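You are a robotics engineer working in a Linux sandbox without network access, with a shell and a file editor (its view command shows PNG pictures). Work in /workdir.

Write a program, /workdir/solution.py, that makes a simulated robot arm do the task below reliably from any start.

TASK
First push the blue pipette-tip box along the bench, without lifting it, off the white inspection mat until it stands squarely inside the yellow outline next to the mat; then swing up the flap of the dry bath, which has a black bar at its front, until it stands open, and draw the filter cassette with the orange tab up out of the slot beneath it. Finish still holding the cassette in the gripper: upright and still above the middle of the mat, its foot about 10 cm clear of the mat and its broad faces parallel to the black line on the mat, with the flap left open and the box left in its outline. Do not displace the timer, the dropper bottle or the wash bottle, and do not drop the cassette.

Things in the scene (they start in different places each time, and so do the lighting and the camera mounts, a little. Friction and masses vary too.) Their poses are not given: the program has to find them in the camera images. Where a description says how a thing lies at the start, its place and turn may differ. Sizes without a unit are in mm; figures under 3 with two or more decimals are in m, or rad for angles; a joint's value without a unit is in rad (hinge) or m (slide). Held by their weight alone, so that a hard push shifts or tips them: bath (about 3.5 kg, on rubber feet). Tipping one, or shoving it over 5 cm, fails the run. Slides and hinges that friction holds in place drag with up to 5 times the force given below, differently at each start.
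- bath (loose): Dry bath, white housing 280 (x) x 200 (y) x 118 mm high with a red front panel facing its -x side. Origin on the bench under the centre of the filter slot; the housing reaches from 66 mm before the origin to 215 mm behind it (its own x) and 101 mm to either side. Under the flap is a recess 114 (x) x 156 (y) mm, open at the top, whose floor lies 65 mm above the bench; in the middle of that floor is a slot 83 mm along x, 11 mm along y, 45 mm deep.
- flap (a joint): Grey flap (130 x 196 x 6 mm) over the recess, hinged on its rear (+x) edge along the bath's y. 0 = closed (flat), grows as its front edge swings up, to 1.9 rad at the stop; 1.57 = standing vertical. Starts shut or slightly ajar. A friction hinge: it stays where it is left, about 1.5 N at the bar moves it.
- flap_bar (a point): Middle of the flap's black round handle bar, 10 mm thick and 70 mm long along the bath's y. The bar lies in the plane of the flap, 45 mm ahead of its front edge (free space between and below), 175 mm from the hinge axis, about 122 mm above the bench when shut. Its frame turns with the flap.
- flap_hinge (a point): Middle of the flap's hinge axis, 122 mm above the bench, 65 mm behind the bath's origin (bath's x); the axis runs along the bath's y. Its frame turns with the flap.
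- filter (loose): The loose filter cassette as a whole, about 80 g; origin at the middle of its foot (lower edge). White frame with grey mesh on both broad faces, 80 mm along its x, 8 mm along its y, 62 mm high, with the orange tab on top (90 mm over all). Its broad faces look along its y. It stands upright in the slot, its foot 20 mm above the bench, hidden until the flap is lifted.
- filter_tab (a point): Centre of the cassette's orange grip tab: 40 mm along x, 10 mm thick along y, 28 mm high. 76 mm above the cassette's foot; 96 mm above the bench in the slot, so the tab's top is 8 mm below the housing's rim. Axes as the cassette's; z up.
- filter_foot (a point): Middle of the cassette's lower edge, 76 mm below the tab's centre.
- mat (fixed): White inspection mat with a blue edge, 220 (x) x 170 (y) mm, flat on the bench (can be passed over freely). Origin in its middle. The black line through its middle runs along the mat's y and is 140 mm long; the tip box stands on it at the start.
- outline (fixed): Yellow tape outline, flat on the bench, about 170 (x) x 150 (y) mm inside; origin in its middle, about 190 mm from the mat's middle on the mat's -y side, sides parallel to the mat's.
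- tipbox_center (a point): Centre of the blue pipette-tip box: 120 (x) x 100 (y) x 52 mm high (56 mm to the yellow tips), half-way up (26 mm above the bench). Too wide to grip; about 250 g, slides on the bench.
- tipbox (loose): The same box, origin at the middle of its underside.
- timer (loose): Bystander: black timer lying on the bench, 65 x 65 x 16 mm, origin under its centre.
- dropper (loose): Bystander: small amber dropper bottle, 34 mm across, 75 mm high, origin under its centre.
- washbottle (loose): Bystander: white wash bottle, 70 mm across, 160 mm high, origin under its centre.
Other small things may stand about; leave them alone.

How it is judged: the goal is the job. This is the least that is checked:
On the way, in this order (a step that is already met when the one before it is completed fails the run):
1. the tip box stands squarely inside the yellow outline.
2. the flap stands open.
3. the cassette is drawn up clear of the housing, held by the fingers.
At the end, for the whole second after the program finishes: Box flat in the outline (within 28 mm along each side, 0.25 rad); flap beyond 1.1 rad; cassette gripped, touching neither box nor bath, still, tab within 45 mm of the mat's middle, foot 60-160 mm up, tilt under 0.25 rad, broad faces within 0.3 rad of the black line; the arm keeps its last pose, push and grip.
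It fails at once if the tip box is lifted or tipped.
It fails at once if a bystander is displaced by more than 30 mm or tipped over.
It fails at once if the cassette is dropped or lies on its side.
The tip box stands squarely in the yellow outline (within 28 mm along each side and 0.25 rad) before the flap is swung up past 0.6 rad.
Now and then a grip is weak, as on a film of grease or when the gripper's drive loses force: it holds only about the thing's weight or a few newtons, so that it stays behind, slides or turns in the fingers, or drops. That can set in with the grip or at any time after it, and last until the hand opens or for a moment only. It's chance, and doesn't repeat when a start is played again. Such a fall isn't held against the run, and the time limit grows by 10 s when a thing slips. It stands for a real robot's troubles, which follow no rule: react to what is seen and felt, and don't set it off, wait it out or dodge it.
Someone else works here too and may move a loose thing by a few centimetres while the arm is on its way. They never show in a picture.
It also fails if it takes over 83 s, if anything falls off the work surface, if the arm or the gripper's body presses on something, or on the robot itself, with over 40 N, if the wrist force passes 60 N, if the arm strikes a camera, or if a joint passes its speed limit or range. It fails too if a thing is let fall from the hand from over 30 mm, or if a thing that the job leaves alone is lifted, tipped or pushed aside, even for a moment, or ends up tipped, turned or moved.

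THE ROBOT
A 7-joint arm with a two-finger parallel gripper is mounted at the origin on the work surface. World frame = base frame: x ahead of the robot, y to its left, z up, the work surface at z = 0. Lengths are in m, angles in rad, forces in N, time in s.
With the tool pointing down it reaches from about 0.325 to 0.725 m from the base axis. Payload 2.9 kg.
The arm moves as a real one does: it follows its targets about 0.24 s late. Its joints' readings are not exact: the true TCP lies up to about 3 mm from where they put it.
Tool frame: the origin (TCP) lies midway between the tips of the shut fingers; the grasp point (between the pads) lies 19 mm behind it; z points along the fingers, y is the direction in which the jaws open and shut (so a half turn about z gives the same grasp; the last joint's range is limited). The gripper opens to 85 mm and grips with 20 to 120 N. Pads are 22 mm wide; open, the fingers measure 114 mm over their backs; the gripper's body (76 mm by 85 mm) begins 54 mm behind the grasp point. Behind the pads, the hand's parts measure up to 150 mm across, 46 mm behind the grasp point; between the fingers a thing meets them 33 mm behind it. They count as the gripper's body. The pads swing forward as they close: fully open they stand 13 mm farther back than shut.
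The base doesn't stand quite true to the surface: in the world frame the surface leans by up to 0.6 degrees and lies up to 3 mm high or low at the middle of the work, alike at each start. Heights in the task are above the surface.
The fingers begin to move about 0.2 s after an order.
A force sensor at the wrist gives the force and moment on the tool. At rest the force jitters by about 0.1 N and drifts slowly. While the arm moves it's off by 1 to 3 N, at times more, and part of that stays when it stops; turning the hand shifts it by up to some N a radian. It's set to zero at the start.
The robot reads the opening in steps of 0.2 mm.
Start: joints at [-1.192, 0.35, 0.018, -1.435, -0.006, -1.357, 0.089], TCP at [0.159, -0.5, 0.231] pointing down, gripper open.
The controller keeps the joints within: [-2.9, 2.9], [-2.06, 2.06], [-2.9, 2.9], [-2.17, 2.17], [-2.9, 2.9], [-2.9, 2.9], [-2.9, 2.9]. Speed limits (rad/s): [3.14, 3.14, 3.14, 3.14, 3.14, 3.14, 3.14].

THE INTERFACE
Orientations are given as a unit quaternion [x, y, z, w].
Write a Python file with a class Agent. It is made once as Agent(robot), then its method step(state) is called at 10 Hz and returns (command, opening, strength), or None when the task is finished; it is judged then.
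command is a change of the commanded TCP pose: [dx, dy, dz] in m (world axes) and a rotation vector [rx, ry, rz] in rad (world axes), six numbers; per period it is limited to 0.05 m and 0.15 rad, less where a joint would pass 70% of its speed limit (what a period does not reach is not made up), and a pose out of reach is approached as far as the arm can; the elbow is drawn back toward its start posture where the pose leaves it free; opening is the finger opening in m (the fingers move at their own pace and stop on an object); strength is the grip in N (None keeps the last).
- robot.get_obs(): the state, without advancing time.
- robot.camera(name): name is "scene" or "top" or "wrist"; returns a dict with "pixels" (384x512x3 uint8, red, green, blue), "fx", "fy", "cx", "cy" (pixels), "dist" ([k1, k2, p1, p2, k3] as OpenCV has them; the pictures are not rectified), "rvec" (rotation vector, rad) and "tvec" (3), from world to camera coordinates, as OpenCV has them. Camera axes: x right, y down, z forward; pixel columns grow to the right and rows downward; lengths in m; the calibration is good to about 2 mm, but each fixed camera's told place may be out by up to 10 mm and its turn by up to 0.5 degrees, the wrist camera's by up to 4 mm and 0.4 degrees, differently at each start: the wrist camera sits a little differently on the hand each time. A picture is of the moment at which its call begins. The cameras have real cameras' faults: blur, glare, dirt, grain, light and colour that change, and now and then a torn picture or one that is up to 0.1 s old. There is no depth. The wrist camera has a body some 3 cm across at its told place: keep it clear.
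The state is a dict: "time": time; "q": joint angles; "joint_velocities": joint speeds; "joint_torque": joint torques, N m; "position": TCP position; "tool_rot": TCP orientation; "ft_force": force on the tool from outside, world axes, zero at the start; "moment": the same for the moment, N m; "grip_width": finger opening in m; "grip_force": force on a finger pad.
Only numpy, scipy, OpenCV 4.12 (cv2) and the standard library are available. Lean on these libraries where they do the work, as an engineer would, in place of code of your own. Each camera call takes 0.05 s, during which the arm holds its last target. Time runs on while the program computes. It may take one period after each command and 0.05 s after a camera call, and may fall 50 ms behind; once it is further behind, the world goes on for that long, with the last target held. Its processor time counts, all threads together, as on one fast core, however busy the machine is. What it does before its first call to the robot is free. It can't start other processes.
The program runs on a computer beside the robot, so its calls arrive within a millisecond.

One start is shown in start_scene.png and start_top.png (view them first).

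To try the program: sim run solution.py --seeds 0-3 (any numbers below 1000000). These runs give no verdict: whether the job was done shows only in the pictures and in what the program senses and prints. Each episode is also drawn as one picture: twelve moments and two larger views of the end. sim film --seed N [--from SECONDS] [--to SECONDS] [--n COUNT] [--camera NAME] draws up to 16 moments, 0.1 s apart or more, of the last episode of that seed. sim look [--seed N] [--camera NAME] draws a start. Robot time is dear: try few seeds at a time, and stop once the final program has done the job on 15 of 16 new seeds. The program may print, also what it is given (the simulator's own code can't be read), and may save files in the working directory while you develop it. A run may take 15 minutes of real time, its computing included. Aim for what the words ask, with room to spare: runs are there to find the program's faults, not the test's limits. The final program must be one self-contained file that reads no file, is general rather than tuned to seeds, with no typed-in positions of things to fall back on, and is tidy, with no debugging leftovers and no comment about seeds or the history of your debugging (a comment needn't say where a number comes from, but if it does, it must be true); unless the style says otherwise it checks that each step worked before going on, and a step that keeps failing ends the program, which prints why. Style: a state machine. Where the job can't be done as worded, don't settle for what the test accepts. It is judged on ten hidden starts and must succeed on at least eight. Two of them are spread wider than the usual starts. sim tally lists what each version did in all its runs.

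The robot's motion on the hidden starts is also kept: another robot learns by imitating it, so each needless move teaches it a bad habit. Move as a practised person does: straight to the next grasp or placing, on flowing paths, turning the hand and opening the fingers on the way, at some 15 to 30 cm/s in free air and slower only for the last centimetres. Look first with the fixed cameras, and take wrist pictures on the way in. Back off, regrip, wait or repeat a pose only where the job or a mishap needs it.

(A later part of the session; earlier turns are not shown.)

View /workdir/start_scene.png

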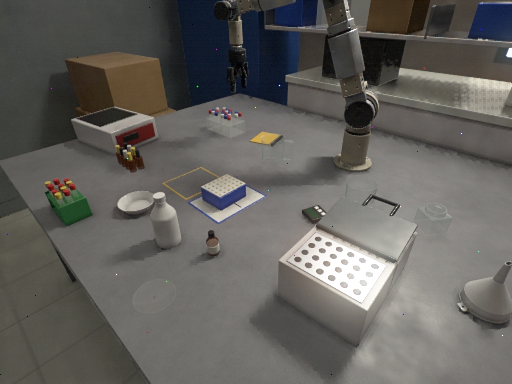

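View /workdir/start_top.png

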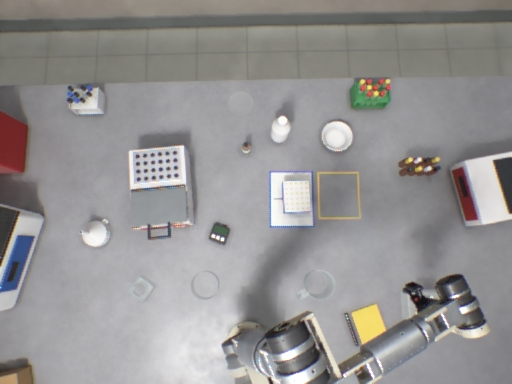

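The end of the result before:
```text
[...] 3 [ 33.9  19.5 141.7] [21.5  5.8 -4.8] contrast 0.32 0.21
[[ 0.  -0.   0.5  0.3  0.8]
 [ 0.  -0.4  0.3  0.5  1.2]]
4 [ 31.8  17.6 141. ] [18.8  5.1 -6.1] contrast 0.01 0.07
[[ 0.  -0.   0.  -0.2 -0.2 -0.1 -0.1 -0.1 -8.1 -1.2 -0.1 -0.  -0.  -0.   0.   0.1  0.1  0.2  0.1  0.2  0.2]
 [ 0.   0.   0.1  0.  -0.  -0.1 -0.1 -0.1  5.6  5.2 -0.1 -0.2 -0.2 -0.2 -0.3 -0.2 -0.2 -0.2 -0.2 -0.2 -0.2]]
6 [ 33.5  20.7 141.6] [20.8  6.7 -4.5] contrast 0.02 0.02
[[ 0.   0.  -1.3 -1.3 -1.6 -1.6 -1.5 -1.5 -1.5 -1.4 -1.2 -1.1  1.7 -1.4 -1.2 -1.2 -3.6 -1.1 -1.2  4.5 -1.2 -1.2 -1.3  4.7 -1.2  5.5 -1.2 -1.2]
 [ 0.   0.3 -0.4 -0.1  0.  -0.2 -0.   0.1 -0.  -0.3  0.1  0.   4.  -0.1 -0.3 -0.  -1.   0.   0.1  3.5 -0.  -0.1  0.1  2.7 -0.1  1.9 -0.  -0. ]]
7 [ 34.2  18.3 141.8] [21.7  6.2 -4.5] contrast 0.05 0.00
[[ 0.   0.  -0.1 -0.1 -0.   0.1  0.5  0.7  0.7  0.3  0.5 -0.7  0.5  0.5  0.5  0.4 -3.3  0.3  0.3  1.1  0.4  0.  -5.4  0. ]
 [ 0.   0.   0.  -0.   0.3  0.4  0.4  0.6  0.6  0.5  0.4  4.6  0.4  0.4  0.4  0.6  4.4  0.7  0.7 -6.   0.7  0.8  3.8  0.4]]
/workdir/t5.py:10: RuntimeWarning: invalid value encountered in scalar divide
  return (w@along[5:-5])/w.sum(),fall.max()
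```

```bash
cd /workdir; cat > t5.py <<'E'
from t4 import *
def ends(v):
    xs=np.arange(-0.030,0.036,0.0002)
    px=v.project(lattice(xs,(0.0,0.001,0.002),[TAB_HALF[2]])).reshape(len(xs),3,2).astype(np.float32)
    r,_,b=cv2.remap(cv2.GaussianBlur(v.pixels.astype(np.float32),(0,0),1.0),px,None,1,borderMode=1).mean(1).T
    orange,pale=(r-b)/(r+b+20),np.log(b+20)
    rise=orange[8:]-orange[:-8]; darkening=pale[:-8]-pale[8:]; xs=xs[4:-4]
    rear=(rise+0.3*darkening)*(xs<-0.004); front=-rise*(xs>0.008)
    return xs[rear.argmax()]*1e3,xs[front.argmax()]*1e3,rear.max()*10,front.max()*10
np.set_printoptions(precision=1)
for s in (0,5,13,14,18,24,11,1,2,3,4,6,7):
    L,P=ep(s); co=L[-1]['co']; co=np.r_[0,co,0] if np.ndim(co)==0 else co
    t0=[l['st']['time'] for l in L if l['st']['grip_force']>40][0]; F=[]
    v0=wv(P[0][1],P[0][2],co); r=R.from_quat(P[0][1]['tool_rot']); v0.move_to_frame(P[0][1]['position']-r.apply(UP)*.019,r*rotation_of(hand_pose(np.zeros(3),0,LEAN,np.pi)).inv())
    for n,st,c in P:
        if n=='wrist' and st['time']>t0 and .007<st['grip_width']<.011:
            v=View([c]); v.eye,v.rotation=v0.eye,v0.rotation; F.append(ends(v))
    F=np.array(F); print(s,F[0,:2]); F[:,:2]-=F[0,:2]; print(F.T)
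E
python3 t5.py
```

```text
0 [-17.2  21.8]
[[ 0.  -0.2 -0.2  0.   0.   0.2  0.2  0.6  0.6  0.6  0.6  0.6  0.6  0.6  0.6  0.6  0.6  0.8  0.8  0.6]
 [ 0.   0.2  0.2  0.   0.2  0.2  0.2  0.2  0.2  0.   0.   0.2  0.2  0.   0.   0.   0.2  0.2  0.2  0. ]
 [ 2.   2.1  2.2  2.3  2.1  2.5  2.8  2.8  2.9  3.1  3.1  3.   3.   3.   2.9  2.7  2.8  2.3  2.4  2.2]
 [ 2.6  2.6  2.5  2.5  2.5  2.5  2.4  2.4  2.4  2.6  2.5  2.3  2.2  2.1  2.1  1.9  1.8  1.7  1.6  1.7]]
5 [-6.6 22.8]
[[ 0.   0.  -4.  -0.2  0.2  0.2 -9.  -9.   0.2 -8.8 -8.6 -8.8 -9.  -9.  -0.2  0.   0.   0.4  0.4  0.6]
 [ 0.   0.   0.   0.   0.   0.   0.   0.   0.   0.   0.2  0.   0.   0.   0.   0.   0.   0.   0.   0. ]
 [ 2.1  1.5  1.7  2.2  2.3  2.1  1.9  1.7  1.8  2.1  2.7  2.2  2.1  1.9  1.7  1.8  1.9  2.3  2.5  1.6]
 [ 2.8  2.8  2.5  2.6  2.8  2.8  2.9  2.9  2.8  2.9  2.8  2.8  2.6  2.4  2.5  2.4  2.3  2.3  2.3  2.3]]
13 [-16.   21.6]
[[ 0.  -0.2 -0.2 -0.2 -0.4 -0.2 -0.4  0.2 -0.2 -0.4 -0.6 -0.8  0.8  0.8  0.8  1.   1.   1.   1.2  1.4  1.4  1.2  1.2]
 [ 0.   0.   0.   0.   0.   0.   0.   0.   0.  -0.2 -0.2 -0.4 -0.4 -0.2 -0.2 -0.2 -0.2 -0.2 -0.4 -0.2 -0.2 -0.4 -0.4]
 [ 4.   4.1  4.1  3.5  3.3  3.8  4.   5.3  4.2  4.   3.7  3.9  3.5  3.4  3.2  3.2  3.   3.   3.4  4.   4.1  3.9  3.6]
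 [ 2.5  2.5  2.5  2.5  2.5  2.6  2.5  2.6  2.5  2.6  2.5  2.5  2.5  2.5  2.4  2.5  2.5  2.5  2.5  2.4  2.4  2.5  2.5]]
14 [-12.6  22.8]
[[ 0.  -0.2 -2.4  0.2  0.   0.   0.2  0.2  0.2  0.2  0.2  0.   0.   0.   0.   0.   0.2  0.   0.2]
 [ 0.   0.   0.6  1.8  1.8  1.8  1.8  1.8  1.8  1.8  1.6  1.4  1.4  1.6  1.4  1.4  1.4  1.2  1.2]
 [ 2.6  2.9  2.6  4.9  5.   5.2  5.5  6.   6.3  6.   5.2  5.6  5.1  4.8  4.8  5.2  4.9  4.1  5.3]
 [ 2.1  2.   1.9  2.   2.1  2.2  2.3  2.2  2.2  2.2  2.5  2.4  2.4  2.5  2.5  2.5  2.4  2.3  2.3]]
18 [-18.2  21.2]
[[ 0.   0.   0.   0.4  0.2  0.4  0.2  0.4  0.2  0.2  0.2  0.2  0.2  0.2 14.2 14.2 14.2 13.8 13.8 13.4 13.6 13.6]
 [ 0.   0.   0.  -0.2 -0.2 -0.2 -0.2 -0.2 -0.2 -0.2 -0.2  0.  -0.2 -0.2 -0.2  0.   0.   0.   0.   0.   0.   0. ]
 [ 1.3  1.3  1.3  1.4  1.3  1.4  1.5  1.7  1.8  1.8  1.7  1.6  1.5  1.4  1.4  1.3  1.5  1.5  1.4  1.2  1.1  1.1]
 [ 1.7  1.7  1.7  1.7  1.7  1.6  1.4  1.7  1.7  1.5  1.5  1.5  1.5  1.5  1.6  1.8  1.9  1.9  1.8  1.6  1.5  1.6]]
24 [-11.2  26.8]
[[ 0.   0.   0.   0.   0.   0.   0.   0.   0.   0.   0.   0.  -0.2 -0.4 -0.8 -1.  -1.  -1.  -1.  -1.  -1. ]
 [ 0.   0.   0.  -0.2 -0.2  0.   0.  -0.2 -0.2 -0.2 -0.2 -0.2 -0.4 -0.4 -0.4 -0.6 -0.4 -0.6 -0.4 -0.4 -0.4]
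 [ 5.3  5.2  5.1  5.3  5.2  5.3  5.3  5.3  4.9  5.4  5.4  5.2  4.7  4.1  3.4  3.3  3.1  3.1  3.2  3.3  3.5]
 [ 2.2  2.3  2.1  1.8  1.9  1.9  1.9  1.7  1.8  1.9  2.   1.9  1.9  1.9  1.9  1.9  1.8  1.9  2.   1.9  2. ]]
11 [-15.8  23.2]
[[ 0.   0.4  0.4  1.2  1.2  1.2  1.2  1.2  1.2  1.2  1.2  1.4  1.4  1.6  1.6  1.8  2.   2.   2.   2.   2.   2.   2.   2.   2.   2.   2.   2. ]
 [ 0.   0.  -0.2  0.  -0.2  0.   0.   0.   0.   0.   0.   0.   0.   0.   0.2  0.2  0.2  0.4  0.4  0.4  0.4  0.4  0.4  0.4  0.4  0.2  0.2  0.4]
 [ 2.   2.   2.1  2.9  3.2  3.9  4.3  4.4  4.7  4.8  4.7  5.3  5.7  6.6  6.7  7.1  7.   7.2  7.   7.   7.7  6.9  7.   7.3  7.2  7.   7.1  7. ]
 [ 2.2  2.2  2.2  2.2  2.4  2.5  2.6  2.5  2.5  2.7  2.6  2.6  2.6  2.6  2.7  2.7  2.9  2.9  2.9  2.9  2.9  2.9  2.9  2.9  2.9  2.8  2.8  2.7]]
1 [-18.8  19.6]
[[ 0.   0.   0.   0.   0.   0.2  0.2  0.2  0.2  0.2  0.4  0.4  0.8  1.   0.8  0.8  0.6  0.8  0.6  9.8]
 [ 0.   0.   0.   0.   0.   0.   0.   0.   0.   0.   0.2  0.2  0.4  0.4  0.4  0.4  0.4  0.2  0.2 -5.2]
 [ 4.5  4.4  4.2  4.4  4.3  4.5  4.7  4.6  4.6  4.6  4.8  5.5  6.2  6.9  6.3  6.   4.2  4.6  4.5  3.1]
 [ 2.   2.   2.   2.   2.3  2.4  2.4  2.4  2.3  2.3  2.3  2.3  2.3  2.3  2.3  2.1  2.   1.9  1.9  0.6]]
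2 [-17.8  20.6]
[[ 0.   0.2  0.   0.2  0.4  0.4  0.4  0.2  0.4  0.2  0.2  0.2  0.   0.   0.  -0.2 -0.2 -0.2 -0.2 -0.4 -0.2 -0.2 -0.2]
 [ 0.   0.   0.   0.   0.   0.   0.   0.   0.   0.  -0.2  0.  -0.2 -0.2 -0.4 -0.4 -0.4 -0.4 -0.4 -0.4 -0.4 -0.4 -0.4]
 [ 1.   1.   1.   1.   1.1  1.2  1.4  1.6  1.5  1.2  0.9  1.7  2.4  2.7  2.7  2.8  2.8  2.8  2.8  2.7  2.7  2.8  2.7]
 [ 2.6  2.6  2.6  2.6  2.6  2.6  2.6  2.5  2.4  2.5  2.4  2.3  2.3  2.4  2.3  2.2  2.   1.9  1.8  1.7  1.5  1.3  1.7]]
3 [-11.4  21.2]
[[ 0.   0.  -0.2 -0.2  0.   3.2]
 [ 0.   0.   0.6  0.4  0.8  2. ]
 [ 3.5  3.4  3.2  2.9  3.4  2.4]
 [ 3.   3.   3.1  3.1  2.9  2.7]]
4 [-18.8  18.6]
[[  0.    0.    0.    0.    0.    9.6  10.   10.6  10.4  10.    9.6   9.6   9.6   9.8   9.8  10.   10.   10.   10.   10.   10.2   8.4]
 [  0.    0.    0.   -0.2  -0.2  -0.2  -0.2  -0.2  -0.2   0.    0.    0.    0.    0.    0.    0.    0.2   0.2   0.2   0.2   0.2 -10.4]
 [  1.3   1.1   1.3   1.4   1.1   1.1   1.2   1.4   1.7   1.8   1.9   1.6   1.9   2.1   1.9   2.    2.3   3.    3.1   3.2   3.1   1. ]
 [  2.9   2.8   2.8   2.7   2.8   2.7   2.7   2.6   2.6   2.7   2.6   2.5   2.5   2.5   2.6   2.6   2.7   2.7   2.8   2.7   2.7   0.4]]
6 [-23.4  20.6]
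[[ 0.  12.   2.8  3.4  3.4  3.   3.  15.4  2.4  3.  -3.4  3.4  3.   3.2 14.  18.6 13.8 14.6 14.4 13.4 15.  14.4 14.4 13.2 13.4 14.4 12.  13.6  3. ]
 [ 0.   0.  -1.2 -1.4 -1.6 -1.6 -1.4 -1.4 -1.4 -1.4 -1.4 -1.2 -1.2 -1.4 -1.2 -1.4 -1.2 -1.2 -1.2 -1.2 -1.2 -1.2 -1.2 -1.2 -1.2 -1.  -1.  -1.2 10.2]
 [ 1.4  1.2  1.6  1.3  1.2  1.8  1.9  1.2  1.7  1.3  1.1  1.2  1.3  1.3  1.3  1.9  2.   2.7  2.5  2.1  1.7  2.1  2.1  2.3  0.9  1.1  0.9  1.6  2.7]
 [ 2.3  2.1  2.4  2.4  2.5  2.5  2.4  2.5  2.6  2.6  2.5  2.5  2.5  2.5  2.4  2.2  2.4  2.4  2.4  2.5  2.6  2.5  2.4  2.5  2.   2.3  2.5  2.3  0.1]]
7 [-17.   21.4]
[[  0.    0.    0.    0.2   0.    0.   -0.2  -0.2   0.    0.2   0.2   0.2   0.2   0.2   0.4   0.4   0.4   0.4   0.6   0.6   0.6   0.6   0.4   0.2   8.6]
 [  0.    0.2   0.    0.    0.    0.2   0.2   0.4   0.4   0.4   0.4   0.4   0.4   0.4   0.4   0.4   0.4   0.4   0.4   0.4   0.4   0.2   0.4   0.2 -13.2]
 [  2.4   2.4   2.4   2.6   2.9   3.1   3.2   3.2   3.    3.    3.2   3.2   3.7   4.    4.1   4.1   4.4   4.6   5.3   5.5   5.6   5.5   5.3   4.8   2.4]
 [  2.9   2.9   2.8   2.8   2.9   2.8   2.3   2.2   2.1   2.3   2.3   2.3   2.4   2.4   2.4   2.5   2.5   2.6   2.6   2.6   2.6   2.6   2.4   2.5   0. ]]
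```

```bash
cd /workdir; python3 - <<'E'
s=open('t5.py').read()
i=s.index("    orange,pale"); j=s.index("np.set_print")
s=s[:i]+'''    orange=(r-b)/(r+b+20)
    fall=(orange[:-8]-orange[8:])*(xs[4:-4]>0.008); front=xs[4+fall.argmax()]
    back=b*(xs<-0.002)*(orange<0.15)
    tab=np.median(b[(xs>-0.004)&(xs<0.008)])
    rear=xs[np.flatnonzero(back>(back.max()+tab)/2)[-1]] if back.max()>1.5*tab+40 else np.nan
    return (front-rear)*1e3,front*1e3
'''+s[j:].replace("F[:,:2]-=F[0,:2]; print(F.T)","print(F[:,0])")
open('t5.py','w').write(s)
E
python3 t5.py
```

```text
0 [ nan 21.8]
[nan nan nan nan nan nan nan nan nan nan nan nan nan nan nan nan nan nan nan nan]
5 [ nan 22.8]
[nan nan nan nan nan nan nan nan nan nan nan nan nan nan nan nan nan nan nan nan]
13 [ nan 21.6]
[ nan 38.  38.   nan  nan  nan 38.6 37.8 38.2 38.2 38.4 38.4 36.8 37.  37.   nan  nan  nan  nan  nan  nan  nan  nan]
14 [ nan 22.8]
[ nan  nan  nan 37.4 37.4 37.4 37.4 37.6 37.6 37.6 37.4 37.2 37.2 37.4 37.2 37.2 37.2  nan 37. ]
18 [ nan 21.2]
[nan nan nan nan nan nan nan nan nan nan nan nan nan nan nan nan nan nan nan nan nan nan]
24 [38.6 26.8]
[38.6 38.6 38.6 38.2 38.2 38.4 38.4 38.2 38.2 38.6 38.8 38.8  nan  nan  nan  nan  nan  nan  nan  nan  nan]
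11 [ nan 23.2]
[ nan  nan  nan 38.6 38.4 38.2 38.2 38.2 38.2 38.2 38.2 38.2 38.  37.8 38.  38.  38.  38.2 38.2 38.2 38.4 38.2 38.  38.2 38.  38.  37.8 38. ]
1 [39.  19.6]
[39.  39.  39.  38.8 38.8 38.8 38.8 38.8 38.8 38.8 38.8 38.6 38.6 38.6 38.6 38.6 38.8 38.6 38.6  nan]
2 [ nan 20.6]
[nan nan nan nan nan nan nan nan nan nan nan nan nan nan nan nan nan nan nan nan nan nan nan]
3 [ nan 21.2]
[ nan  nan  nan  nan  nan 31.6]
4 [ nan 18.6]
[nan nan nan nan nan nan nan nan nan nan nan nan nan nan nan nan nan nan nan nan nan nan]
6 [ nan 20.6]
[nan nan nan nan nan nan nan nan nan nan nan nan nan nan nan nan nan nan nan nan nan nan nan nan nan nan nan nan nan]
7 [ nan 21.4]
[ nan  nan  nan  nan  nan  nan  nan  nan  nan  nan  nan  nan  nan 39.  39.  39.  39.  39.  39.  39.  39.  38.8 39.  38.6  nan]
```

```bash
cd /workdir; cp solution.py v2.py; python3 - <<'E'
s=open('solution.py').read()
def rep(a,b):
    global s
    assert s.count(a)>=1,a
    s=s.replace(a,b)
def between(a,b,new):
    global s
    i=s.index(a); j=s.index(b,i) if b else len(s)
    s=s[:i]+new+s[j:]
between('def tab_model():','def pads_model','''def tab_model(height):
    """The top face of the upright tab whose centre is at a height."""
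    top = height + TAB_HALF[2]
    groups = [stripe([-0.018, 0, top], [0.018, 0, top], 12, [0, 0.015, 0])]
    for end in (1, -1):
        groups.append(stripe([end * 0.017, -0.003, top], [end * 0.017, 0.003, top], 4, [end * 0.007, 0, 0], edge=True))
    return make_model("orange", 0.002, groups)


def face_models(rest, side):
    """One broad face of a fallen cassette, as the tab and the grey mesh in its white frame.

    The origin lies under the tab's centre, and x points from the foot toward the tab.
    """
    tab, mesh = [], []
    for s in (1, -1):
        tab.append(stripe([s * 0.010, -0.017, 0], [s * 0.010, 0.017, 0], 6, [s * 0.008, 0, 0], edge=True))
        tab.append(stripe([-0.011, s * 0.016, 0], [0.011, s * 0.016, 0], 6, [0, s * 0.008, 0], edge=True))
        x = -0.045 + s * 0.022
        mesh.append(stripe([x, -0.036, 0], [x, 0.036, 0], 6, [s * 0.006, 0, 0], edge=True))
        mesh.append(stripe([-0.068, s * 0.031, 0], [-0.022, s * 0.031, 0], 6, [0, s * 0.006, 0], edge=True))
    turn = Rotation.from_euler("xy", [0.0 if rest.flat else np.pi / 2, rest.swing - np.pi / 2]).as_matrix()
    return [model._replace(points=(model.points + side * 0.004 * UP) @ turn.T + rest.height * UP)
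            for model in (make_model("orange", 0.002, tab), make_model("dark", 0.001, mesh))]


''')
rep('''HINGE_ONLY = make_model("dark", 0.002, [HINGE_ROD])
TAB = tab_model()
LYING_TAB, MESH = lying_models()
''','')
rep('''GRASP_DEPTH, PAD_HALF''','''# The ways a fallen cassette can rest: the height of the tab's centre, and the swing that would stand it upright.
Rest = namedtuple("Rest", "name flat height swing")
RESTS = (Rest("flat", True, 0.005, np.pi / 2), Rest("on its side", False, 0.040, np.pi / 2),
         Rest("on its shoulder and tab", False, 0.0244, 2.19), Rest("upright", False, TAB_OVER_FOOT, 0.0))

GRASP_DEPTH, PAD_HALF''')
rep('''    def hide(self''','''    def on_level(self, point, z):
        """Where the line of sight through a point meets the level z."""
        return self.eye + (point - self.eye) * (z - self.eye[2]) / (point[2] - self.eye[2])

    def hide(self''')
between('    def fit_lying_cassette','def find_in_both','''    def reddish_spots(self, spots, count, least):
        """Those of the given points that show as a small amber or orange blob, the clearest first."""
        scale = self.K[0, 0] / np.linalg.norm(spots.mean(0) - self.eye)
        r, g, b = cv2.split(cv2.GaussianBlur(self.pixels.astype(np.float32), (0, 0), max(2.0, 0.004 * scale)))
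        red = (r - (g + b) / 2 - np.maximum(2 * g - r - b, 0) / 2) / ((r + g + b) / 3 + 20)
        ring = np.array([[0.0, 0.0]] + [0.032 * scale * heading(a)[:2] for a in np.arange(12) * np.pi / 6])
        values = cv2.remap(red, (self.project(spots)[:, None] + ring).astype(np.float32), None, cv2.INTER_LINEAR)
        scores = values[:, 0] - np.sort(values[:, 1:])[:, 8]
        found = []
        while len(found) < count and scores.max() > least:
            found.append(spots[scores.argmax()])
            scores *= np.linalg.norm(spots - found[-1], axis=1) > 0.04
        return found

    def find_fallen(self, around):
        """The place and rest of the cassette on the bench near a point, if one of its broad faces shows; else None."""
        span = np.arange(-0.24, 0.24, 0.004)
        best = 1.0, None
        for spot in self.reddish_spots(lattice(span, span, [0.03]) + around * FLAT, 3, 0.08):
            for rest, yaw in itertools.product(RESTS, np.arange(-np.pi, np.pi, 0.2)):
                guess = self.on_level(spot, rest.height) * FLAT + yaw * UP
                eye = to_local(guess, self.eye)
                if not rest.flat and abs(eye[1]) < 0.25 * np.linalg.norm(eye):
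                    continue
                tab, mesh = FACES[rest, 1 if rest.flat or eye[1] < 0 else -1]
                nearby = guess + lattice(*[np.arange(-0.008, 0.009, 0.002)] * 2, (-0.07, 0.0, 0.07))
                scores = self.score(mesh, nearby) + self.score(tab, nearby)
                if scores.max() > 0.7:
                    fit = self.fit(mesh, nearby[scores.argmax()], 0.0, 0.01, 0.002)
                    score = fit.score + self.score(tab, fit.place)[0]
                    if score > best[0] and fit.score > 0.35 and fit.seen > 0.7:
                        best = score, (fit.place, rest)
        return best[1]

    def held_tab(self):
        """The gripped tab's front end along x and its apparent length, in the frame of a well-held tab.

        The length is NaN when the white frame behind the tab is too deep in shadow to mark the rear end.
        """
        xs = np.arange(-0.030, 0.036, 0.0002)
        pixels = self.project(lattice(xs, (0.001, 0.002, 0.003), [TAB_HALF[2]])).reshape(len(xs), 3, 2)
        red, _, blue = cv2.remap(cv2.GaussianBlur(self.pixels, (0, 0), 1.0), pixels.astype(np.float32), None,
                                 cv2.INTER_LINEAR, borderMode=cv2.BORDER_REPLICATE).mean(1).T
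        orange = (red - blue) / (red + blue + 20)
        front = xs[4 + np.argmax((orange[:-8] - orange[8:]) * (xs[4:-4] > 0.008))]
        behind, on_tab = blue * (xs < front - 0.027) * (orange < 0.15), np.median(blue[np.abs(xs - front + 0.02) < 0.006])
        if behind.max() < 1.5 * on_tab + 40:
            return front, np.nan
        return front, front - xs[behind > (behind.max() + on_tab) / 2][-1]


''')
rep("NEIGHBOURS = lattice","FACES = {(rest, side): face_models(rest, side) for rest in RESTS for side in (1, -1)}\nNEIGHBOURS = lattice")
between("    r, g, b = cv2.split(cv2.GaussianBlur(top.pixels","class Track",'''    spots = spots[(free > 0.015) & (distance_outside(outline, (-0.10, 0.10), 0.09, spots) > 0.02)]
    for spot in top.reddish_spots(spots + 0.045 * UP, 2, 0.05):
        bottles += [(spot * FLAT, 0.018, 0.052), (spot * FLAT, 0.012, 0.075)]
    return bottles


''')
rep('"""The bottles that stand near the box, as (position, radius, height), from the top view."""','"""The bottles that stand near the box, as cylinders (position, radius, height), from the top view."""')
between('    def set_fingers','    def wait(self','''    def open_fingers(self, opening):
        self.opening, until = opening, self.time + 0.8
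        while self.width < opening - 0.002 and self.time < until:
            yield

    def close_fingers(self, thickness, strength):
        """Close on a thing, the last millimetres gently, since a hard knock jolts the last joint.

        Returns whether the fingers stopped at the expected thickness.
        """
        self.speed, self.strength = 0.0, LIGHT_GRIP
        self.opening = min(self.opening, thickness + 0.010)
        for _ in range(int((self.width - self.opening) / (FINGER_SPEED * 0.1)) + 1):
            yield
        while self.opening > thickness - 0.002:
            self.opening -= 0.003
            yield
        self.opening, self.strength, self.touching = 0.0, strength, True
        yield from self.wait(0.2)
        return abs(self.width - thickness) < 0.004

    def touch_down(self):
        """Lower the hand slowly until it feels the bench, and stay there."""
        yield from self.wait(0.2)
        calm, deepest, self.touching = self.force, shifted(self.pose, -0.022 * UP), True
        for _ in self.follow(lambda: [deepest], 0.02):
            if (self.force - calm)[2] > 3.0:
                break
            yield
        yield from self.halt(0.001 * UP)

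''')
rep("LIGHT_GRIP, GRIP, FIRM_GRIP = 20.0, 50.0, 100.0\n","LIGHT_GRIP, GRIP, FIRM_GRIP, FINGER_SPEED = 20.0, 50.0, 90.0, 0.15\n")
rep("(0.050, 0.034), (0.016, 0.009)","(0.050, 0.034, 0.070), (0.016, 0.009)")
rep("0.3 * (0.050 - opening)","0.2 * abs(opening - 0.050)")
rep('''    return np.concatenate(gaps).min(initial=1.0)
''','''    return np.concatenate(gaps).min(initial=1.0)
''')
between("FOOT_CLEARANCE, PINCH_OPENING","# ----------------------------------------------------------------------------------------------- state machine",'''Pinch = namedtuple("Pinch", "lean camera_turn")


def pinch_pose(place, rest, pinch, upright=False):
    """The hand on the tab of a cassette that rests at a place, or that it has swung upright there.

    A flat cassette is pinched by the tab's edges, with the pads' corners on the bench; any other by the tab's faces.
    """
    c, s = np.cos(pinch.lean), np.sin(pinch.lean)
    tip = np.array([0.002 - PAD_HALF * c, 0.0, PAD_HALF * s - rest.height] if rest.flat else [-0.012 * s, 0, -0.012 * c])
    swing, height = (rest.swing, TAB_OVER_FOOT) if upright else (0.0, rest.height)
    point = to_world(place, Rotation.from_euler("y", -swing).apply(tip) + height * UP)
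    return hand_pose(point, place[2] + pinch.camera_turn, pinch.lean - swing, place[2])


def choose_pinch(place, rest, opening, mat, obstacles):
    """The pinch, and the place on the mat to stand the cassette, that suit the reach and the room; None if none do."""

    def trouble(pose):
        if abs(last_joint(pose)) > LAST_JOINT_ROOM - 0.1:
            return np.inf
        stretch, body = wrist_distance(pose), hand_points(opening)
        lowest = (rotation_of(pose).apply(body[body[:, 2] < -0.05]) + pose[:3])[:, 2].min()
        room = min(lowest, clearance([pose], opening, *obstacles))
        return abs(stretch - np.clip(stretch, *WRIST_RANGE)) + 2 * max(0.0, 0.015 - room)

    best = 0.040, None
    for lean, half_turns in itertools.product((0.8, 1.0, 0.55, 0.3, 0.1), (-1, 0, 1)):
        pinch = Pinch(lean, half_turns * np.pi)
        picking = trouble(pinch_pose(place, rest, pinch)) + 0.01 * abs(lean - rest.swing / 2)
        for turn in np.arange(-3.0, 3.1, 0.3):
            stand, cost = mat * FLAT + (place[2] + turn) * UP, picking + 0.003 * abs(turn)
            if cost < best[0] and rest.swing - lean < 1.5:
                cost += trouble(pinch_pose(stand, rest, pinch, True))
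                best = min(best, (cost, (pinch, stand)), key=lambda option: option[0])
    return best[1]


''')
rep("np.linspace(-0.073, -0.200, 9)","np.linspace(-0.073, -0.280, 13)")
rep("CARRY_HEIGHT = 0.230","CARRY_HEIGHT, FOOT_CLEARANCE = 0.240, 0.100")
rep("        self.camera_offset = np.zeros(3)\n","        self.mount = None\n        self.camera_offset = np.zeros(3)\n")
between("    def wrist_view","    def sight_mat",'''    def wrist_view(self, tool_frame=False):
        """A wrist picture with the camera's place put right and the fingers masked.

        A picture may be old, so the hand's pose is taken from the picture's own, through the camera's mount.
        """
        view = View([self.robot.camera("wrist")])
        if self.mount is None:
            self.mount = self.arm.rotation.inv().apply(view.eye - self.arm.position), view.orientation().inv() * self.arm.rotation
        rotation = view.orientation() * self.mount[1]
        position = view.eye - rotation.apply(self.mount[0])
        view.eye += rotation.apply(self.camera_offset)
        links = lattice((0.0, 0.012), (-0.10, 0.08), (-0.045, -0.070))
        for corners in (finger_corners(self.arm.width, 1), finger_corners(self.arm.width, -1), links):
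            view.hide(rotation.apply(corners) + position)
        if tool_frame:
            view.move_to_frame(position, rotation)
        return view

    def calibrate_wrist_camera(self):
        """Find how far the camera sits from its told place, from where the pads show."""
        view = self.wrist_view(tool_frame=True)
        view.hidden[:] = 0
        fit = view.fit(pads_model(self.arm.width), np.zeros(3), 0.005, 0.0, 0.001)
        if fit.score > 0.5:
            self.camera_offset -= np.clip(fit.place, -0.004, 0.004)

''')
rep('''        if self.mount is None:
            self.mount = self.arm.rotation.inv().apply(view.eye - self.arm.position), view.orientation().inv() * self.arm.rotation
        rotation = view.orientation() * self.mount[1]
''','''        camera = Rotation.from_matrix(view.rotation.T)
        if self.mount is None:
            self.mount = self.arm.rotation.inv().apply(view.eye - self.arm.position), camera.inv() * self.arm.rotation
        rotation = camera * self.mount[1]
''')
between("    def bath_from_afar","    # Plans",'''    def bath_from_afar(self):
        """Look whether the bath has been moved; the scene camera also sees its yaw better than the wrist camera."""
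        fit = self.fixed_view("scene").fit(BATH, self.bath_in_scene, 0.060, 0.3, 0.006)
        moved = fit.score > 0.4 and not alike(fit.place, self.bath_in_scene, 0.8)
        if moved:
            self.bath, self.bath_in_scene = Track(fit.place - self.scene_error()), fit.place
        return moved

    def sight_bar(self, view):
        """Update the bath's position from its wells, hinge and handle."""
        handle = handle_probes(self.flap)
        model = make_model("dark", 0.003, WELLS + [HINGE_ROD] + handle)
        if view.visible_share(model, self.bath.place) < 0.15:
            return
        fit = view.fit(model, self.bath.place, 0.054, 0.0, 0.003)
        check = view.fit(make_model("dark", 0.003, handle), fit.place, 0.006, 0.0, 0.003)
        seen = fit.score > 0.35 and check.score > 0.3 and check.seen > 0.5
        surprising = not alike(fit.place, self.bath.place, 2.0)
        if not (surprising and fit.seen > 0.2 and self.bath_from_afar()) and seen:
            self.bath.update(fit.place)

    def sight_tab(self, view):
        """Update the upright tab's position; returns whether it shows."""
        fit = view.fit(tab_model(self.tab_height), self.tab.place, 0.054, 0.0, 0.003)
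        if fit.score < 0.45 or fit.seen < 0.7:
            return False
        if self.tab_height == TAB_IN_SLOT and not alike(fit.place, self.tab.place, 2.0) and self.bath_from_afar():
            self.tab = Track(fit.place * FLAT + self.bath.place * UP)
        else:
            self.tab.update(fit.place)
        return True

    def watch_grip(self):
        """Update how far the tab has slid down in the fingers (sag), and how far it has turned or shifted (stray)."""
        view = self.wrist_view(tool_frame=True)
        well_held = rotation_of(hand_pose(np.zeros(3), 0.0, LEAN, np.pi)).inv()
        view.move_to_frame(-GRASP_DEPTH * UP, well_held)
        front, length = view.held_tab()
        self.fronts.append(front)
        self.stray = abs(np.median(self.fronts[-3:]) - np.median(self.fronts[:3]))
        self.sags.append(self.sag if np.isnan(length) else (view.eye[2] - TAB_HALF[2]) * (TAB_SEEN_LENGTH / length - 1))
        self.sag = np.clip(min(self.sags[-3:]), 0.0, 0.030)
        if self.sag > 0.010 or self.arm.grip_is_weak():
            self.arm.strength = FIRM_GRIP

''')
rep("TAB_IN_SLOT, TAB_OVER_FOOT = 0.096, 0.076\n","TAB_IN_SLOT, TAB_OVER_FOOT = 0.096, 0.076\nTAB_SEEN_LENGTH = 0.0385             # what View.held_tab measures on a well-held tab\n")
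between("    @staticmethod\n    def tab_pose","    def descend",'''    def grasp_pose(self):
        return tab_pose(self.tab.place * FLAT + self.tab_height * UP, self.tab.place[2])

    def show_pose(self, azimuth):
        return tab_pose(self.mat.place * FLAT + (FOOT_CLEARANCE + TAB_OVER_FOOT + self.sag) * UP, azimuth)

    def stands_at(self, place):
        """Note that the cassette stands upright on the bench, and pick the handier of the two ways to grip it."""
        def effort(yaw):
            pose = tab_pose(place * FLAT + TAB_OVER_FOOT * UP, yaw)
            return abs(yaw - self.arm.pose[3]) + 10 * (abs(last_joint(pose)) > LAST_JOINT_ROOM) + out_of_reach(pose) * 200

        yaw = min(place[2] + np.pi * np.arange(-2, 3), key=effort)
        self.tab, self.tab_height = Track(place * FLAT + yaw * UP), TAB_OVER_FOOT

''')
rep('''def within_reach(pose):
    """The pose, with the wrist leaning away from the base or toward it if the arm would be too folded or stretched."""
    distance = wrist_distance(pose)
    lean = (np.clip(distance, *WRIST_RANGE) - distance) / (0.9 * WRIST_TO_TCP)
''','''def within_reach(pose):
    """The pose, with the wrist leaning away from the base or toward it if the arm would be too folded or stretched."""
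    lean = reach_shortfall(pose) / (0.9 * WRIST_TO_TCP)
''')
rep('''def wrist_distance(pose):
    return np.linalg.norm(advanced(pose, -WRIST_TO_TCP)[:3] - SHOULDER)
''','''def reach_shortfall(pose):
    """How much farther from the shoulder the wrist should be for comfort (negative: nearer)."""
    distance = np.linalg.norm(advanced(pose, -WRIST_TO_TCP)[:3] - SHOULDER)
    return np.clip(distance, *WRIST_RANGE) - distance
''')
rep("            return abs(yaw - self.arm.pose[3]) + 10 * (abs(last_joint(pose)) > LAST_JOINT_ROOM) + out_of_reach(pose) * 200","            return awkwardness(pose, self.arm.pose)")
rep('''        def effort(yaw):
            pose = tab_pose(place * FLAT + TAB_OVER_FOOT * UP, yaw)
            return awkwardness(pose, self.arm.pose)

        yaw = min(place[2] + np.pi * np.arange(-2, 3), key=effort)
''','''        yaw = handiest(lambda yaw: tab_pose(place * FLAT + TAB_OVER_FOOT * UP, yaw), place[2], self.arm.pose)
''')
rep('''        stretch, body = wrist_distance(pose), hand_points(opening)
''','''        body = hand_points(opening)
''')
rep("abs(stretch - np.clip(stretch, *WRIST_RANGE)) + 2","abs(reach_shortfall(pose)) + 2")
rep('''Pinch = namedtuple(''','''def tab_pose(point, yaw):
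    """The hand on an upright tab. Its lean keeps the wrist camera away from the open flap."""
    return hand_pose(point + 0.002 * UP, yaw, LEAN, yaw + np.pi, GRASP_DEPTH)


def handiest(pose_at, azimuth, present):
    """Of an azimuth and its half turns, the nearest to the present pose's that the arm can take comfortably."""

    def effort(option):
        pose = pose_at(option)
        return abs(option - present[3]) + 200 * abs(reach_shortfall(pose)) + 20 * (abs(last_joint(pose)) > LAST_JOINT_ROOM)

    return min(azimuth + np.pi * np.arange(-2, 3), key=effort)


Pinch = namedtuple(''')
rep("FLAP_GOAL, FLAP_PUSHABLE, LEAN = 1.76, 0.65, 0.33","FLAP_GOAL, FLAP_PUSHABLE = 1.76, 0.65")
rep("PUSH_HEIGHT, PUSH_SPEED = 0.028, 0.12\n","PUSH_HEIGHT, PUSH_SPEED = 0.028, 0.13\nLEAN = 0.33\n")
rep("        self.bar_side = 0\n","        self.bar_side = 0\n        self.tab_height = TAB_IN_SLOT\n")
rep('''                 for along, turned in ((0.0, 0.0), (0.15, 0.2), (0.55, 1.0), (1.0, 1.0))]
        calm = arm.force
        for _ in arm.follow(lambda: poses, PUSH_SPEED):
''','''                 for along, turned in ((0.15, 0.2), (0.55, 1.0), (1.0, 1.0))]
        calm = arm.force
        yield from arm.go(within_reach(push_pose(box, self.stance, -0.003)), speed=NEAR_SPEED, end_speed=NEAR_SPEED)
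        for _ in arm.follow(lambda: poses, PUSH_SPEED):
''')
rep('''        yield from arm.set_fingers(0.0)
        if not 0.006 < arm.width < 0.016:
            return self.retry(self.find_flap''','''        if not (yield from arm.close_fingers(0.010, LIGHT_GRIP)):
            return self.retry(self.find_flap''')
rep('''        give = np.zeros(3)
        arm.touching = True
''','''        give = np.zeros(3)
''')
rep('''        if not (self.bar_in_cage() or self.bar_in_cage()):
            return self.retry(self.find_flap, "the bar isn't between the fingers at the top of the swing")
        self.tab = Track(self.bath.place)
        return self.reach_tab
''','''        self.tab = Track(self.bath.place)
        if not any(self.sight_tab(self.wrist_view()) for _ in range(2)):
            return self.retry(self.find_flap, "the tab doesn't show behind the flap")
        return self.reach_tab
''')
rep("            yield from arm.set_fingers(BAR_OPENING)","            yield from arm.open_fingers(BAR_OPENING)")
rep("        yield from arm.go(within_reach(advanced(arm.pose, -0.06)))","        yield from arm.go(within_reach(advanced(arm.pose, -0.05)))")
between("    def reach_tab(self):",None,'''    def reach_tab(self):
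        """Come down astride the upright tab; from the bar, slip off it first and turn in front of the open flap."""
        arm, start = self.arm, self.arm.pose
        arm.opening, arm.touching = TAB_OPENING, False
        at_bar = abs(start[3] - self.tab.place[2]) > 1.0 and self.tab_height == TAB_IN_SLOT

        def route():
            grasp = self.grasp_pose()
            if not at_bar:
                height = max(start[2], 0.14 if abs(start[3] - grasp[3]) < 0.3 else 0.19)
                return [at_height(start, height), at_height(grasp, height), at_height(grasp, 0.13), grasp]
            front = shifted(grasp, -0.025 * heading(grasp[3]))
            clear = advanced(start, -max(0.340 - start[2], 0.01))
            turning = at_height(front, clear[2])
            turning[3] = 0.25 * start[3] + 0.75 * grasp[3]
            return [clear, turning, at_height(front, 0.23), at_height(grasp, 0.15), grasp]

        def sight(left):
            if left < 0.24 and arm.position[2] > self.tab_height + 0.018:
                self.sight_tab(self.wrist_view())

        trouble = yield from self.descend(route, lambda: self.tab, sight, self.tab_height + 0.030, 0.035)
        if trouble or not self.tab.sightings:
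            return self.retry(self.reach_tab, trouble or "the tab doesn't show")
        return self.grip_tab

    def grip_tab(self):
        self.fronts, self.sags, self.sag, self.stray = [], [0.0, 0.0], 0.0, 0.0
        if (yield from self.arm.close_fingers(2 * TAB_HALF[1], GRIP)):
            return self.carry
        yield from self.arm.open_fingers(TAB_OPENING)
        return self.retry(self.reach_tab, "the fingers missed the tab")

    def carry(self):
        """Draw the cassette straight up, then take it past the flap to the mat, turning it on the way."""
        arm, grasp, slot = self.arm, self.arm.pose, self.tab.place
        azimuth = handiest(self.show_pose, self.mat.place[2] + np.pi / 2, grasp)
        way = to_local(slot, self.mat.place * FLAT)
        aside = tab_pose(to_world(slot, [min(0.0, 0.6 * way[0]), 0.6 * way[1], CARRY_HEIGHT]),
                         0.4 * grasp[3] + 0.6 * azimuth)
        over_rim = [at_height(grasp, aside[2] + 0.01), aside] if self.tab_height == TAB_IN_SLOT else []
        for _ in arm.follow(lambda: [at_height(grasp, 0.15), *over_rim, self.show_pose(azimuth)], CARRY_SPEED):
            if arm.width < EMPTY:
                return self.retry(self.find_cassette, "the cassette slipped out of the fingers")
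            if arm.grip_is_weak() and arm.position[2] < grasp[2] + 0.015:
                yield from arm.halt()
                return self.retry(self.regrip, "the grip gave way")
            self.watch_grip()
            yield
        return self.hold

    def hold(self):
        """Let the arm settle, and make sure that the cassette hangs as it was gripped, in a sound grip."""
        arm = self.arm
        for _ in range(3):
            self.watch_grip()
            yield
            if arm.width < EMPTY:
                return self.retry(self.find_cassette, "the cassette slipped out of the fingers")
        if arm.grip_is_weak() or self.sag > 0.015 or self.stray > 0.0025:
            self.stands_at(self.mat.place * FLAT + arm.pose[3] * UP)
            return self.retry(self.regrip, "the cassette is working loose")
        print(f"{arm.time:5.1f} s  done: holding the cassette over the mat")
        return None

    def regrip(self):
        """Stand the cassette down, in its slot or on the mat, and ease the fingers for a fresh hold."""
        arm, grasp = self.arm, self.grasp_pose()
        calm = arm.force
        for _ in arm.follow(lambda: [grasp], slow=0.035):
            if arm.width < EMPTY:
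                return self.retry(self.find_cassette, "the cassette slipped out of the fingers")
            if (arm.force - calm)[2] > 5.0 and arm.position[2] < grasp[2] + 0.030:
                arm.opening = TAB_PLAY
            yield
        yield from arm.open_fingers(TAB_PLAY)
        return self.grip_tab

    def find_cassette(self):
        """Find the lost cassette: still where it stood, or on the bench below where it fell."""
        arm = self.arm
        arm.opening, arm.touching = 0.070, False
        yield from arm.halt()
        yield from arm.wait(0.3)
        if np.linalg.norm((arm.position - self.tab.place)[:2]) < 0.06:
            self.tab = Track(self.tab.place)
            if any(self.sight_tab(self.wrist_view()) for _ in range(2)):
                return self.reach_tab

        fell_at, azimuth = arm.position * FLAT, arm.pose[3]
        above = hand_pose(fell_at + 0.28 * UP - 0.09 * heading(azimuth), azimuth, LEAN, azimuth + np.pi)
        aside = 0.13 * heading(azimuth + np.pi / 2)
        looks = sorted((shifted(above, aside), shifted(above, -aside)), key=lambda pose: abs(reach_shortfall(pose)))
        for look in (None, *looks):
            if look is not None:
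                yield from arm.go(at_height(arm.pose, look[2]), within_reach(look))
                yield from arm.wait(0.4)
            found = self.wrist_view().find_fallen(fell_at)
            if found:
                place, self.rest = found
                print(f"         the cassette rests {self.rest.name}")
                if self.rest.swing == 0.0:
                    self.stands_at(place)
                    return self.reach_tab
                self.fallen = Track(place * FLAT + wrap(place[2]) * UP)
                return self.reach_fallen
        raise GiveUp("the cassette is neither upright in its slot nor to be seen on the bench")

    def reach_fallen(self):
        """Come down at a slant astride the fallen cassette's tab."""
        arm, start, rest = self.arm, self.arm.pose, self.rest
        arm.opening = 0.060 if rest.flat else TAB_OPENING
        obstacles = self.bath.place, self.flap, [*self.bottles(), (self.box.place * FLAT, 0.070, BOX_HEIGHT)]
        plan = choose_pinch(self.fallen.place, rest, arm.opening, self.mat.place, obstacles)
        if plan is None:
            raise GiveUp("the hand can't get at the fallen cassette where it rests")
        self.pinch, self.stand = plan

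        def route():
            grasp = shifted(pinch_pose(self.fallen.place, rest, self.pinch), 0.008 * rest.flat * UP)
            height = max(start[2], 0.24)
            return [at_height(start, height), within_reach(at_height(grasp, height)), at_height(grasp, 0.12), grasp]

        def sight(left):
            if rest.flat and left < 0.15:
                fit = self.wrist_view().fit(FACES[rest, 1][0], self.fallen.place, 0.012, 0.0, 0.003)
                if fit.score > 0.5 and fit.seen > 0.9:
                    self.fallen.update(fit.place)

        trouble = yield from self.descend(route, lambda: self.fallen, sight, rest.height + 0.030, 0.030)
        if trouble:
            return self.retry(self.reach_fallen, trouble)
        if rest.flat:
            yield from arm.touch_down()
        return self.right_fallen

    def right_fallen(self):
        """Pinch the tab, swing the cassette upright and stand it on the mat, where it can be gripped as usual."""
        arm, rest, opening = self.arm, self.rest, self.arm.opening
        thickness = 2 * TAB_HALF[0 if rest.flat else 1]
        if not (yield from arm.close_fingers(thickness, FIRM_GRIP)):
            yield from arm.open_fingers(opening)
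            yield from arm.go(at_height(arm.pose, 0.15))
            return self.retry(self.find_cassette, "the fingers missed the fallen cassette's tab")
        start, end = arm.pose, shifted(pinch_pose(self.stand, rest, self.pinch, True), 0.010 * UP)
        poses = [at_height(start, 0.13), within_reach(np.r_[start[:2], CARRY_HEIGHT, start[3], 0.0, 0.0]),
                 within_reach(np.r_[end[:2], CARRY_HEIGHT, end[3], 0.0, 0.0]), at_height(end, 0.15), end]
        for _ in arm.follow(lambda: poses, CARRY_SPEED, slow=0.02):
            if arm.width < thickness - 0.005:
                return self.retry(self.find_cassette, "the cassette slipped out of the fingers")
            yield
        yield from arm.touch_down()
        yield from arm.open_fingers(opening)
        yield from arm.go(at_height(arm.pose, 0.15), end_speed=CARRY_SPEED)
        self.stands_at(self.stand + rest.flat * np.pi / 2 * UP)
        return self.reach_tab
''')
open('solution.py','w').write(s)
E
awk 'length>120{print FILENAME": "FNR}' solution.py
cat > t6.py <<'E'
from t4 import *
import time
for s in (1,4,6,7,2):
  L,P=ep(s)
  for n,st,c in P[-6:]:
    if n=='top' or st['grip_width']>.005 and st['grip_width']<.02: continue
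    v=wv(st,c,L[-1]['co']) if n=='wrist' else View([c])
    t=time.time(); p=v.find_fallen(L[-1]['mat'][0]); print(s,n,st['time'],p,round(time.time()-t,2))
    if p is not None: t=time.time(); print('    ',choose_pinch(p[0]*FLAT+wrap(p[0][2])*UP,p[1],.06,L[-1]['mat'][0],(L[-1]['bath'][0],1.72,[(L[-1]['box'][0]*FLAT,.07,.052)])),time.time()-t)
  for n,st,c in P:
    if n=='wrist' and .27<st['position'][2]<.29 and st['grip_width']<.03 and st['time']<14: print('  top of swing',wv(st,c,L[-1]['co']).fit(tab_model(.096),L[40]['bath'][0],.054,0,.003),L[-1]['tab'][0])
for s in range(36):
    d=load(s); V=[View(d['top']),View(d['scene'][:1])]
    mats=find_in_both(V,MAT,0.5); baths=find_in_both(V,BATH,1.1); mat=mats[0].place
    box=compose(mat,relative(mats[1].place,V[1].fit_box(mats[1].place,.048,.5).place))
    print(s,[(to_local(box,b[0])[:2],b[1]) for b in find_bottles(V[0],box,baths[0].place,compose(mat,OUTLINE_ON_MAT)) if b[1]>.015],tuple(choose_stance(box,compose(mat,OUTLINE_ON_MAT),baths[0].place,.1,find_bottles(V[0],box,baths[0].place,compose(mat,OUTLINE_ON_MAT)))))
E
OMP_NUM_THREADS=1 python3 t6.py
```

```text
solution.py: 458
solution.py: 694
solution.py: 708
1 wrist 20.1583 (array([ 0.611, -0.013,  0.235]), Rest(name='flat', flat=True, height=0.005, swing=1.5707963267948966)) 0.4
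     (Pinch(lean=0.55, camera_turn=0.0), array([ 0.557, -0.091,  0.835])) 0.03999781608581543
1 scene 20.2083 None 0.54
  top of swing Fit(place=array([0.622, 0.198, 0.377]), score=np.float32(0.69492275), seen=np.float64(1.0)) [0.621 0.201 0.41 ]
4 wrist 21.6083 None 0.44
4 scene 21.6583 None 0.66
4 wrist 23.0667 None 0.41
4 scene 23.1167 None 0.45
4 wrist 24.3417 None 0.27
4 scene 24.3917 None 0.38
  top of swing Fit(place=array([ 0.515,  0.254, -0.339]), score=np.float32(0.7290969), seen=np.float64(1.0)) [ 0.515  0.253 -0.226]
  top of swing Fit(place=array([ 0.515,  0.254, -0.339]), score=np.float32(0.7308433), seen=np.float64(1.0)) [ 0.515  0.253 -0.226]
6 wrist 23.6167 None 0.32
6 scene 23.6667 None 0.6
6 wrist 25.0 None 0.27
6 scene 25.05 None 0.52
6 wrist 26.2 None 0.15
6 scene 26.25 None 0.38
  top of swing Fit(place=array([0.456, 0.312, 0.396]), score=np.float32(0.7153517), seen=np.float64(1.0)) [0.455 0.311 0.396]
7 wrist 21.0417 (array([ 0.341, -0.201, -3.146]), Rest(name='flat', flat=True, height=0.005, swing=1.5707963267948966)) 0.38
     None 0.03441286087036133
7 scene 21.0917 None 0.45
  top of swing Fit(place=array([ 0.624,  0.194, -0.289]), score=np.float32(0.7452908), seen=np.float64(1.0)) [ 0.624  0.195 -0.289]
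2 wrist 22.5 None 0.35
2 scene 22.6 (array([0.548, 0.084, 1.739]), Rest(name='on its shoulder and tab', flat=False, height=0.0244, swing=2.19)) 0.52
     None 0.01785445213317871
2 wrist 23.75 None 0.22
2 scene 23.85 (array([0.548, 0.084, 1.737]), Rest(name='on its shoulder and tab', flat=False, height=0.0244, swing=2.19)) 0.39
     None 0.014174938201904297
  top of swing Fit(place=array([ 0.565,  0.318, -0.155]), score=np.float32(0.7016693), seen=np.float64(1.0)) [ 0.565  0.318 -0.155]
0 [(array([0.215, 0.01 ]), 0.035), (array([-0.15 ,  0.185]), 0.018), (array([0.215, 0.085]), 0.018)] (0, 0.0, 0.0, 0.05, 0.016)
1 [(array([0.19, 0.1 ]), 0.018), (array([-0.15 ,  0.155]), 0.018)] (0, 0.0, 0.0, 0.05, 0.016)
2 [(array([ 0.155, -0.035]), 0.035), (array([0.08, 0.1 ]), 0.018)] (0, 0.0, 0.0, 0.034, 0.016)
3 [(array([0.145, 0.08 ]), 0.018), (array([-0.165,  0.085]), 0.018)] (0, 0.0, 0.0, 0.05, 0.016)
4 [(array([0.215, 0.075]), 0.018), (array([-0.075,  0.14 ]), 0.018)] (0, 0.0, 0.0, 0.05, 0.016)
5 [(array([-0.045,  0.185]), 0.018), (array([-0.145,  0.145]), 0.018)] (0, 0.36, 0.0, 0.05, 0.009)
6 [(array([-0.07 ,  0.215]), 0.018)] (0, 0.0, 0.0, 0.05, 0.016)
7 [] (0, 0.0, 0.0, 0.05, 0.016)
8 [(array([ 0.215, -0.05 ]), 0.035), (array([0.195, 0.045]), 0.018), (array([-0.12,  0.18]), 0.018)] (0, 0.0, 0.0, 0.05, 0.016)
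9 [] (0, 0.0, 0.0, 0.05, 0.016)
10 [(array([ 0.21 , -0.085]), 0.035), (array([0.14 , 0.045]), 0.018), (array([-0.185,  0.055]), 0.018)] (0, 0.0, 0.0, 0.05, 0.016)
11 [] (0, 0.0, 0.0, 0.05, 0.016)
12 [(array([-0.125,  0.21 ]), 0.018)] (0, 0.0, 0.0, 0.05, 0.016)
13 [(array([ 0.155, -0.08 ]), 0.035), (array([0.025, 0.095]), 0.018)] (0, 0.12, 0.01, 0.07, 0.016)
14 [(array([-0.215,  0.165]), 0.035), (array([0.13 , 0.025]), 0.018), (array([-0.205,  0.095]), 0.018)] (0, 0.36, 0.01, 0.05, 0.016)
15 [(array([0.145, 0.13 ]), 0.018), (array([-0.11 ,  0.215]), 0.018)] (0, 0.0, 0.0, 0.05, 0.016)
16 [(array([ 0.115, -0.11 ]), 0.035), (array([0.095, 0.1  ]), 0.018), (array([-0.075,  0.065]), 0.018)] (0, 0.0, 0.0, 0.034, 0.016)
17 [(array([0.13, 0.18]), 0.018)] (0, 0.0, 0.0, 0.05, 0.016)
18 [] (0, 0.0, 0.0, 0.05, 0.016)
19 [(array([0.165, 0.01 ]), 0.035), (array([0.115, 0.08 ]), 0.018)] (0, 0.12, 0.0, 0.05, 0.016)
20 [(array([0.195, 0.01 ]), 0.035), (array([0.14 , 0.195]), 0.018), (array([0.09 , 0.065]), 0.018)] (0, 0.0, 0.0, 0.05, 0.016)
21 [(array([0.21, 0.18]), 0.018)] (0, 0.0, 0.0, 0.05, 0.016)
22 [(array([0.   , 0.065]), 0.018), (array([ 0.215, -0.165]), 0.018)] (0, 0.36, 0.0, 0.07, 0.009)
23 [(array([0.145, 0.115]), 0.018), (array([-0.14,  0.14]), 0.018)] (0, 0.0, 0.0, 0.05, 0.016)
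24 [(array([-0.045,  0.09 ]), 0.035)] (0, 0.0, 0.0, 0.034, 0.016)
25 [(array([0.145, 0.065]), 0.018), (array([-0.205,  0.13 ]), 0.018)] (0, 0.0, 0.0, 0.05, 0.016)
26 [(array([ 0.18, -0.02]), 0.035), (array([0.155, 0.1  ]), 0.018), (array([0.065, 0.07 ]), 0.018)] (0, 0.0, -0.01, 0.034, 0.016)
27 [(array([-0.085,  0.16 ]), 0.018)] (0, 0.0, 0.0, 0.05, 0.016)
28 [(array([-0.095, -0.06 ]), 0.035), (array([0.115, 0.08 ]), 0.018), (array([-0.215,  0.15 ]), 0.018)] (0, 0.0, 0.01, 0.034, 0.016)
29 [(array([0.205, 0.   ]), 0.035), (array([0.205, 0.095]), 0.018)] (0, 0.0, 0.0, 0.05, 0.016)
30 [(array([-0.075,  0.18 ]), 0.018)] (0, 0.0, 0.0, 0.05, 0.016)
31 [(array([0.01, 0.08]), 0.018)] (0, 0.24, 0.01, 0.07, 0.016)
32 [(array([0.18, 0.07]), 0.018), (array([-0.155,  0.16 ]), 0.018)] (0, 0.12, 0.0, 0.05, 0.016)
33 [(array([0.195, 0.12 ]), 0.018), (array([-0.15 ,  0.095]), 0.018)] (0, 0.0, 0.0, 0.05, 0.016)
34 [(array([-0.19 ,  0.105]), 0.018), (array([ 0.215, -0.04 ]), 0.018)] (0, 0.0, 0.0, 0.05, 0.016)
35 [] (0, 0.0, 0.0, 0.05, 0.016)
```

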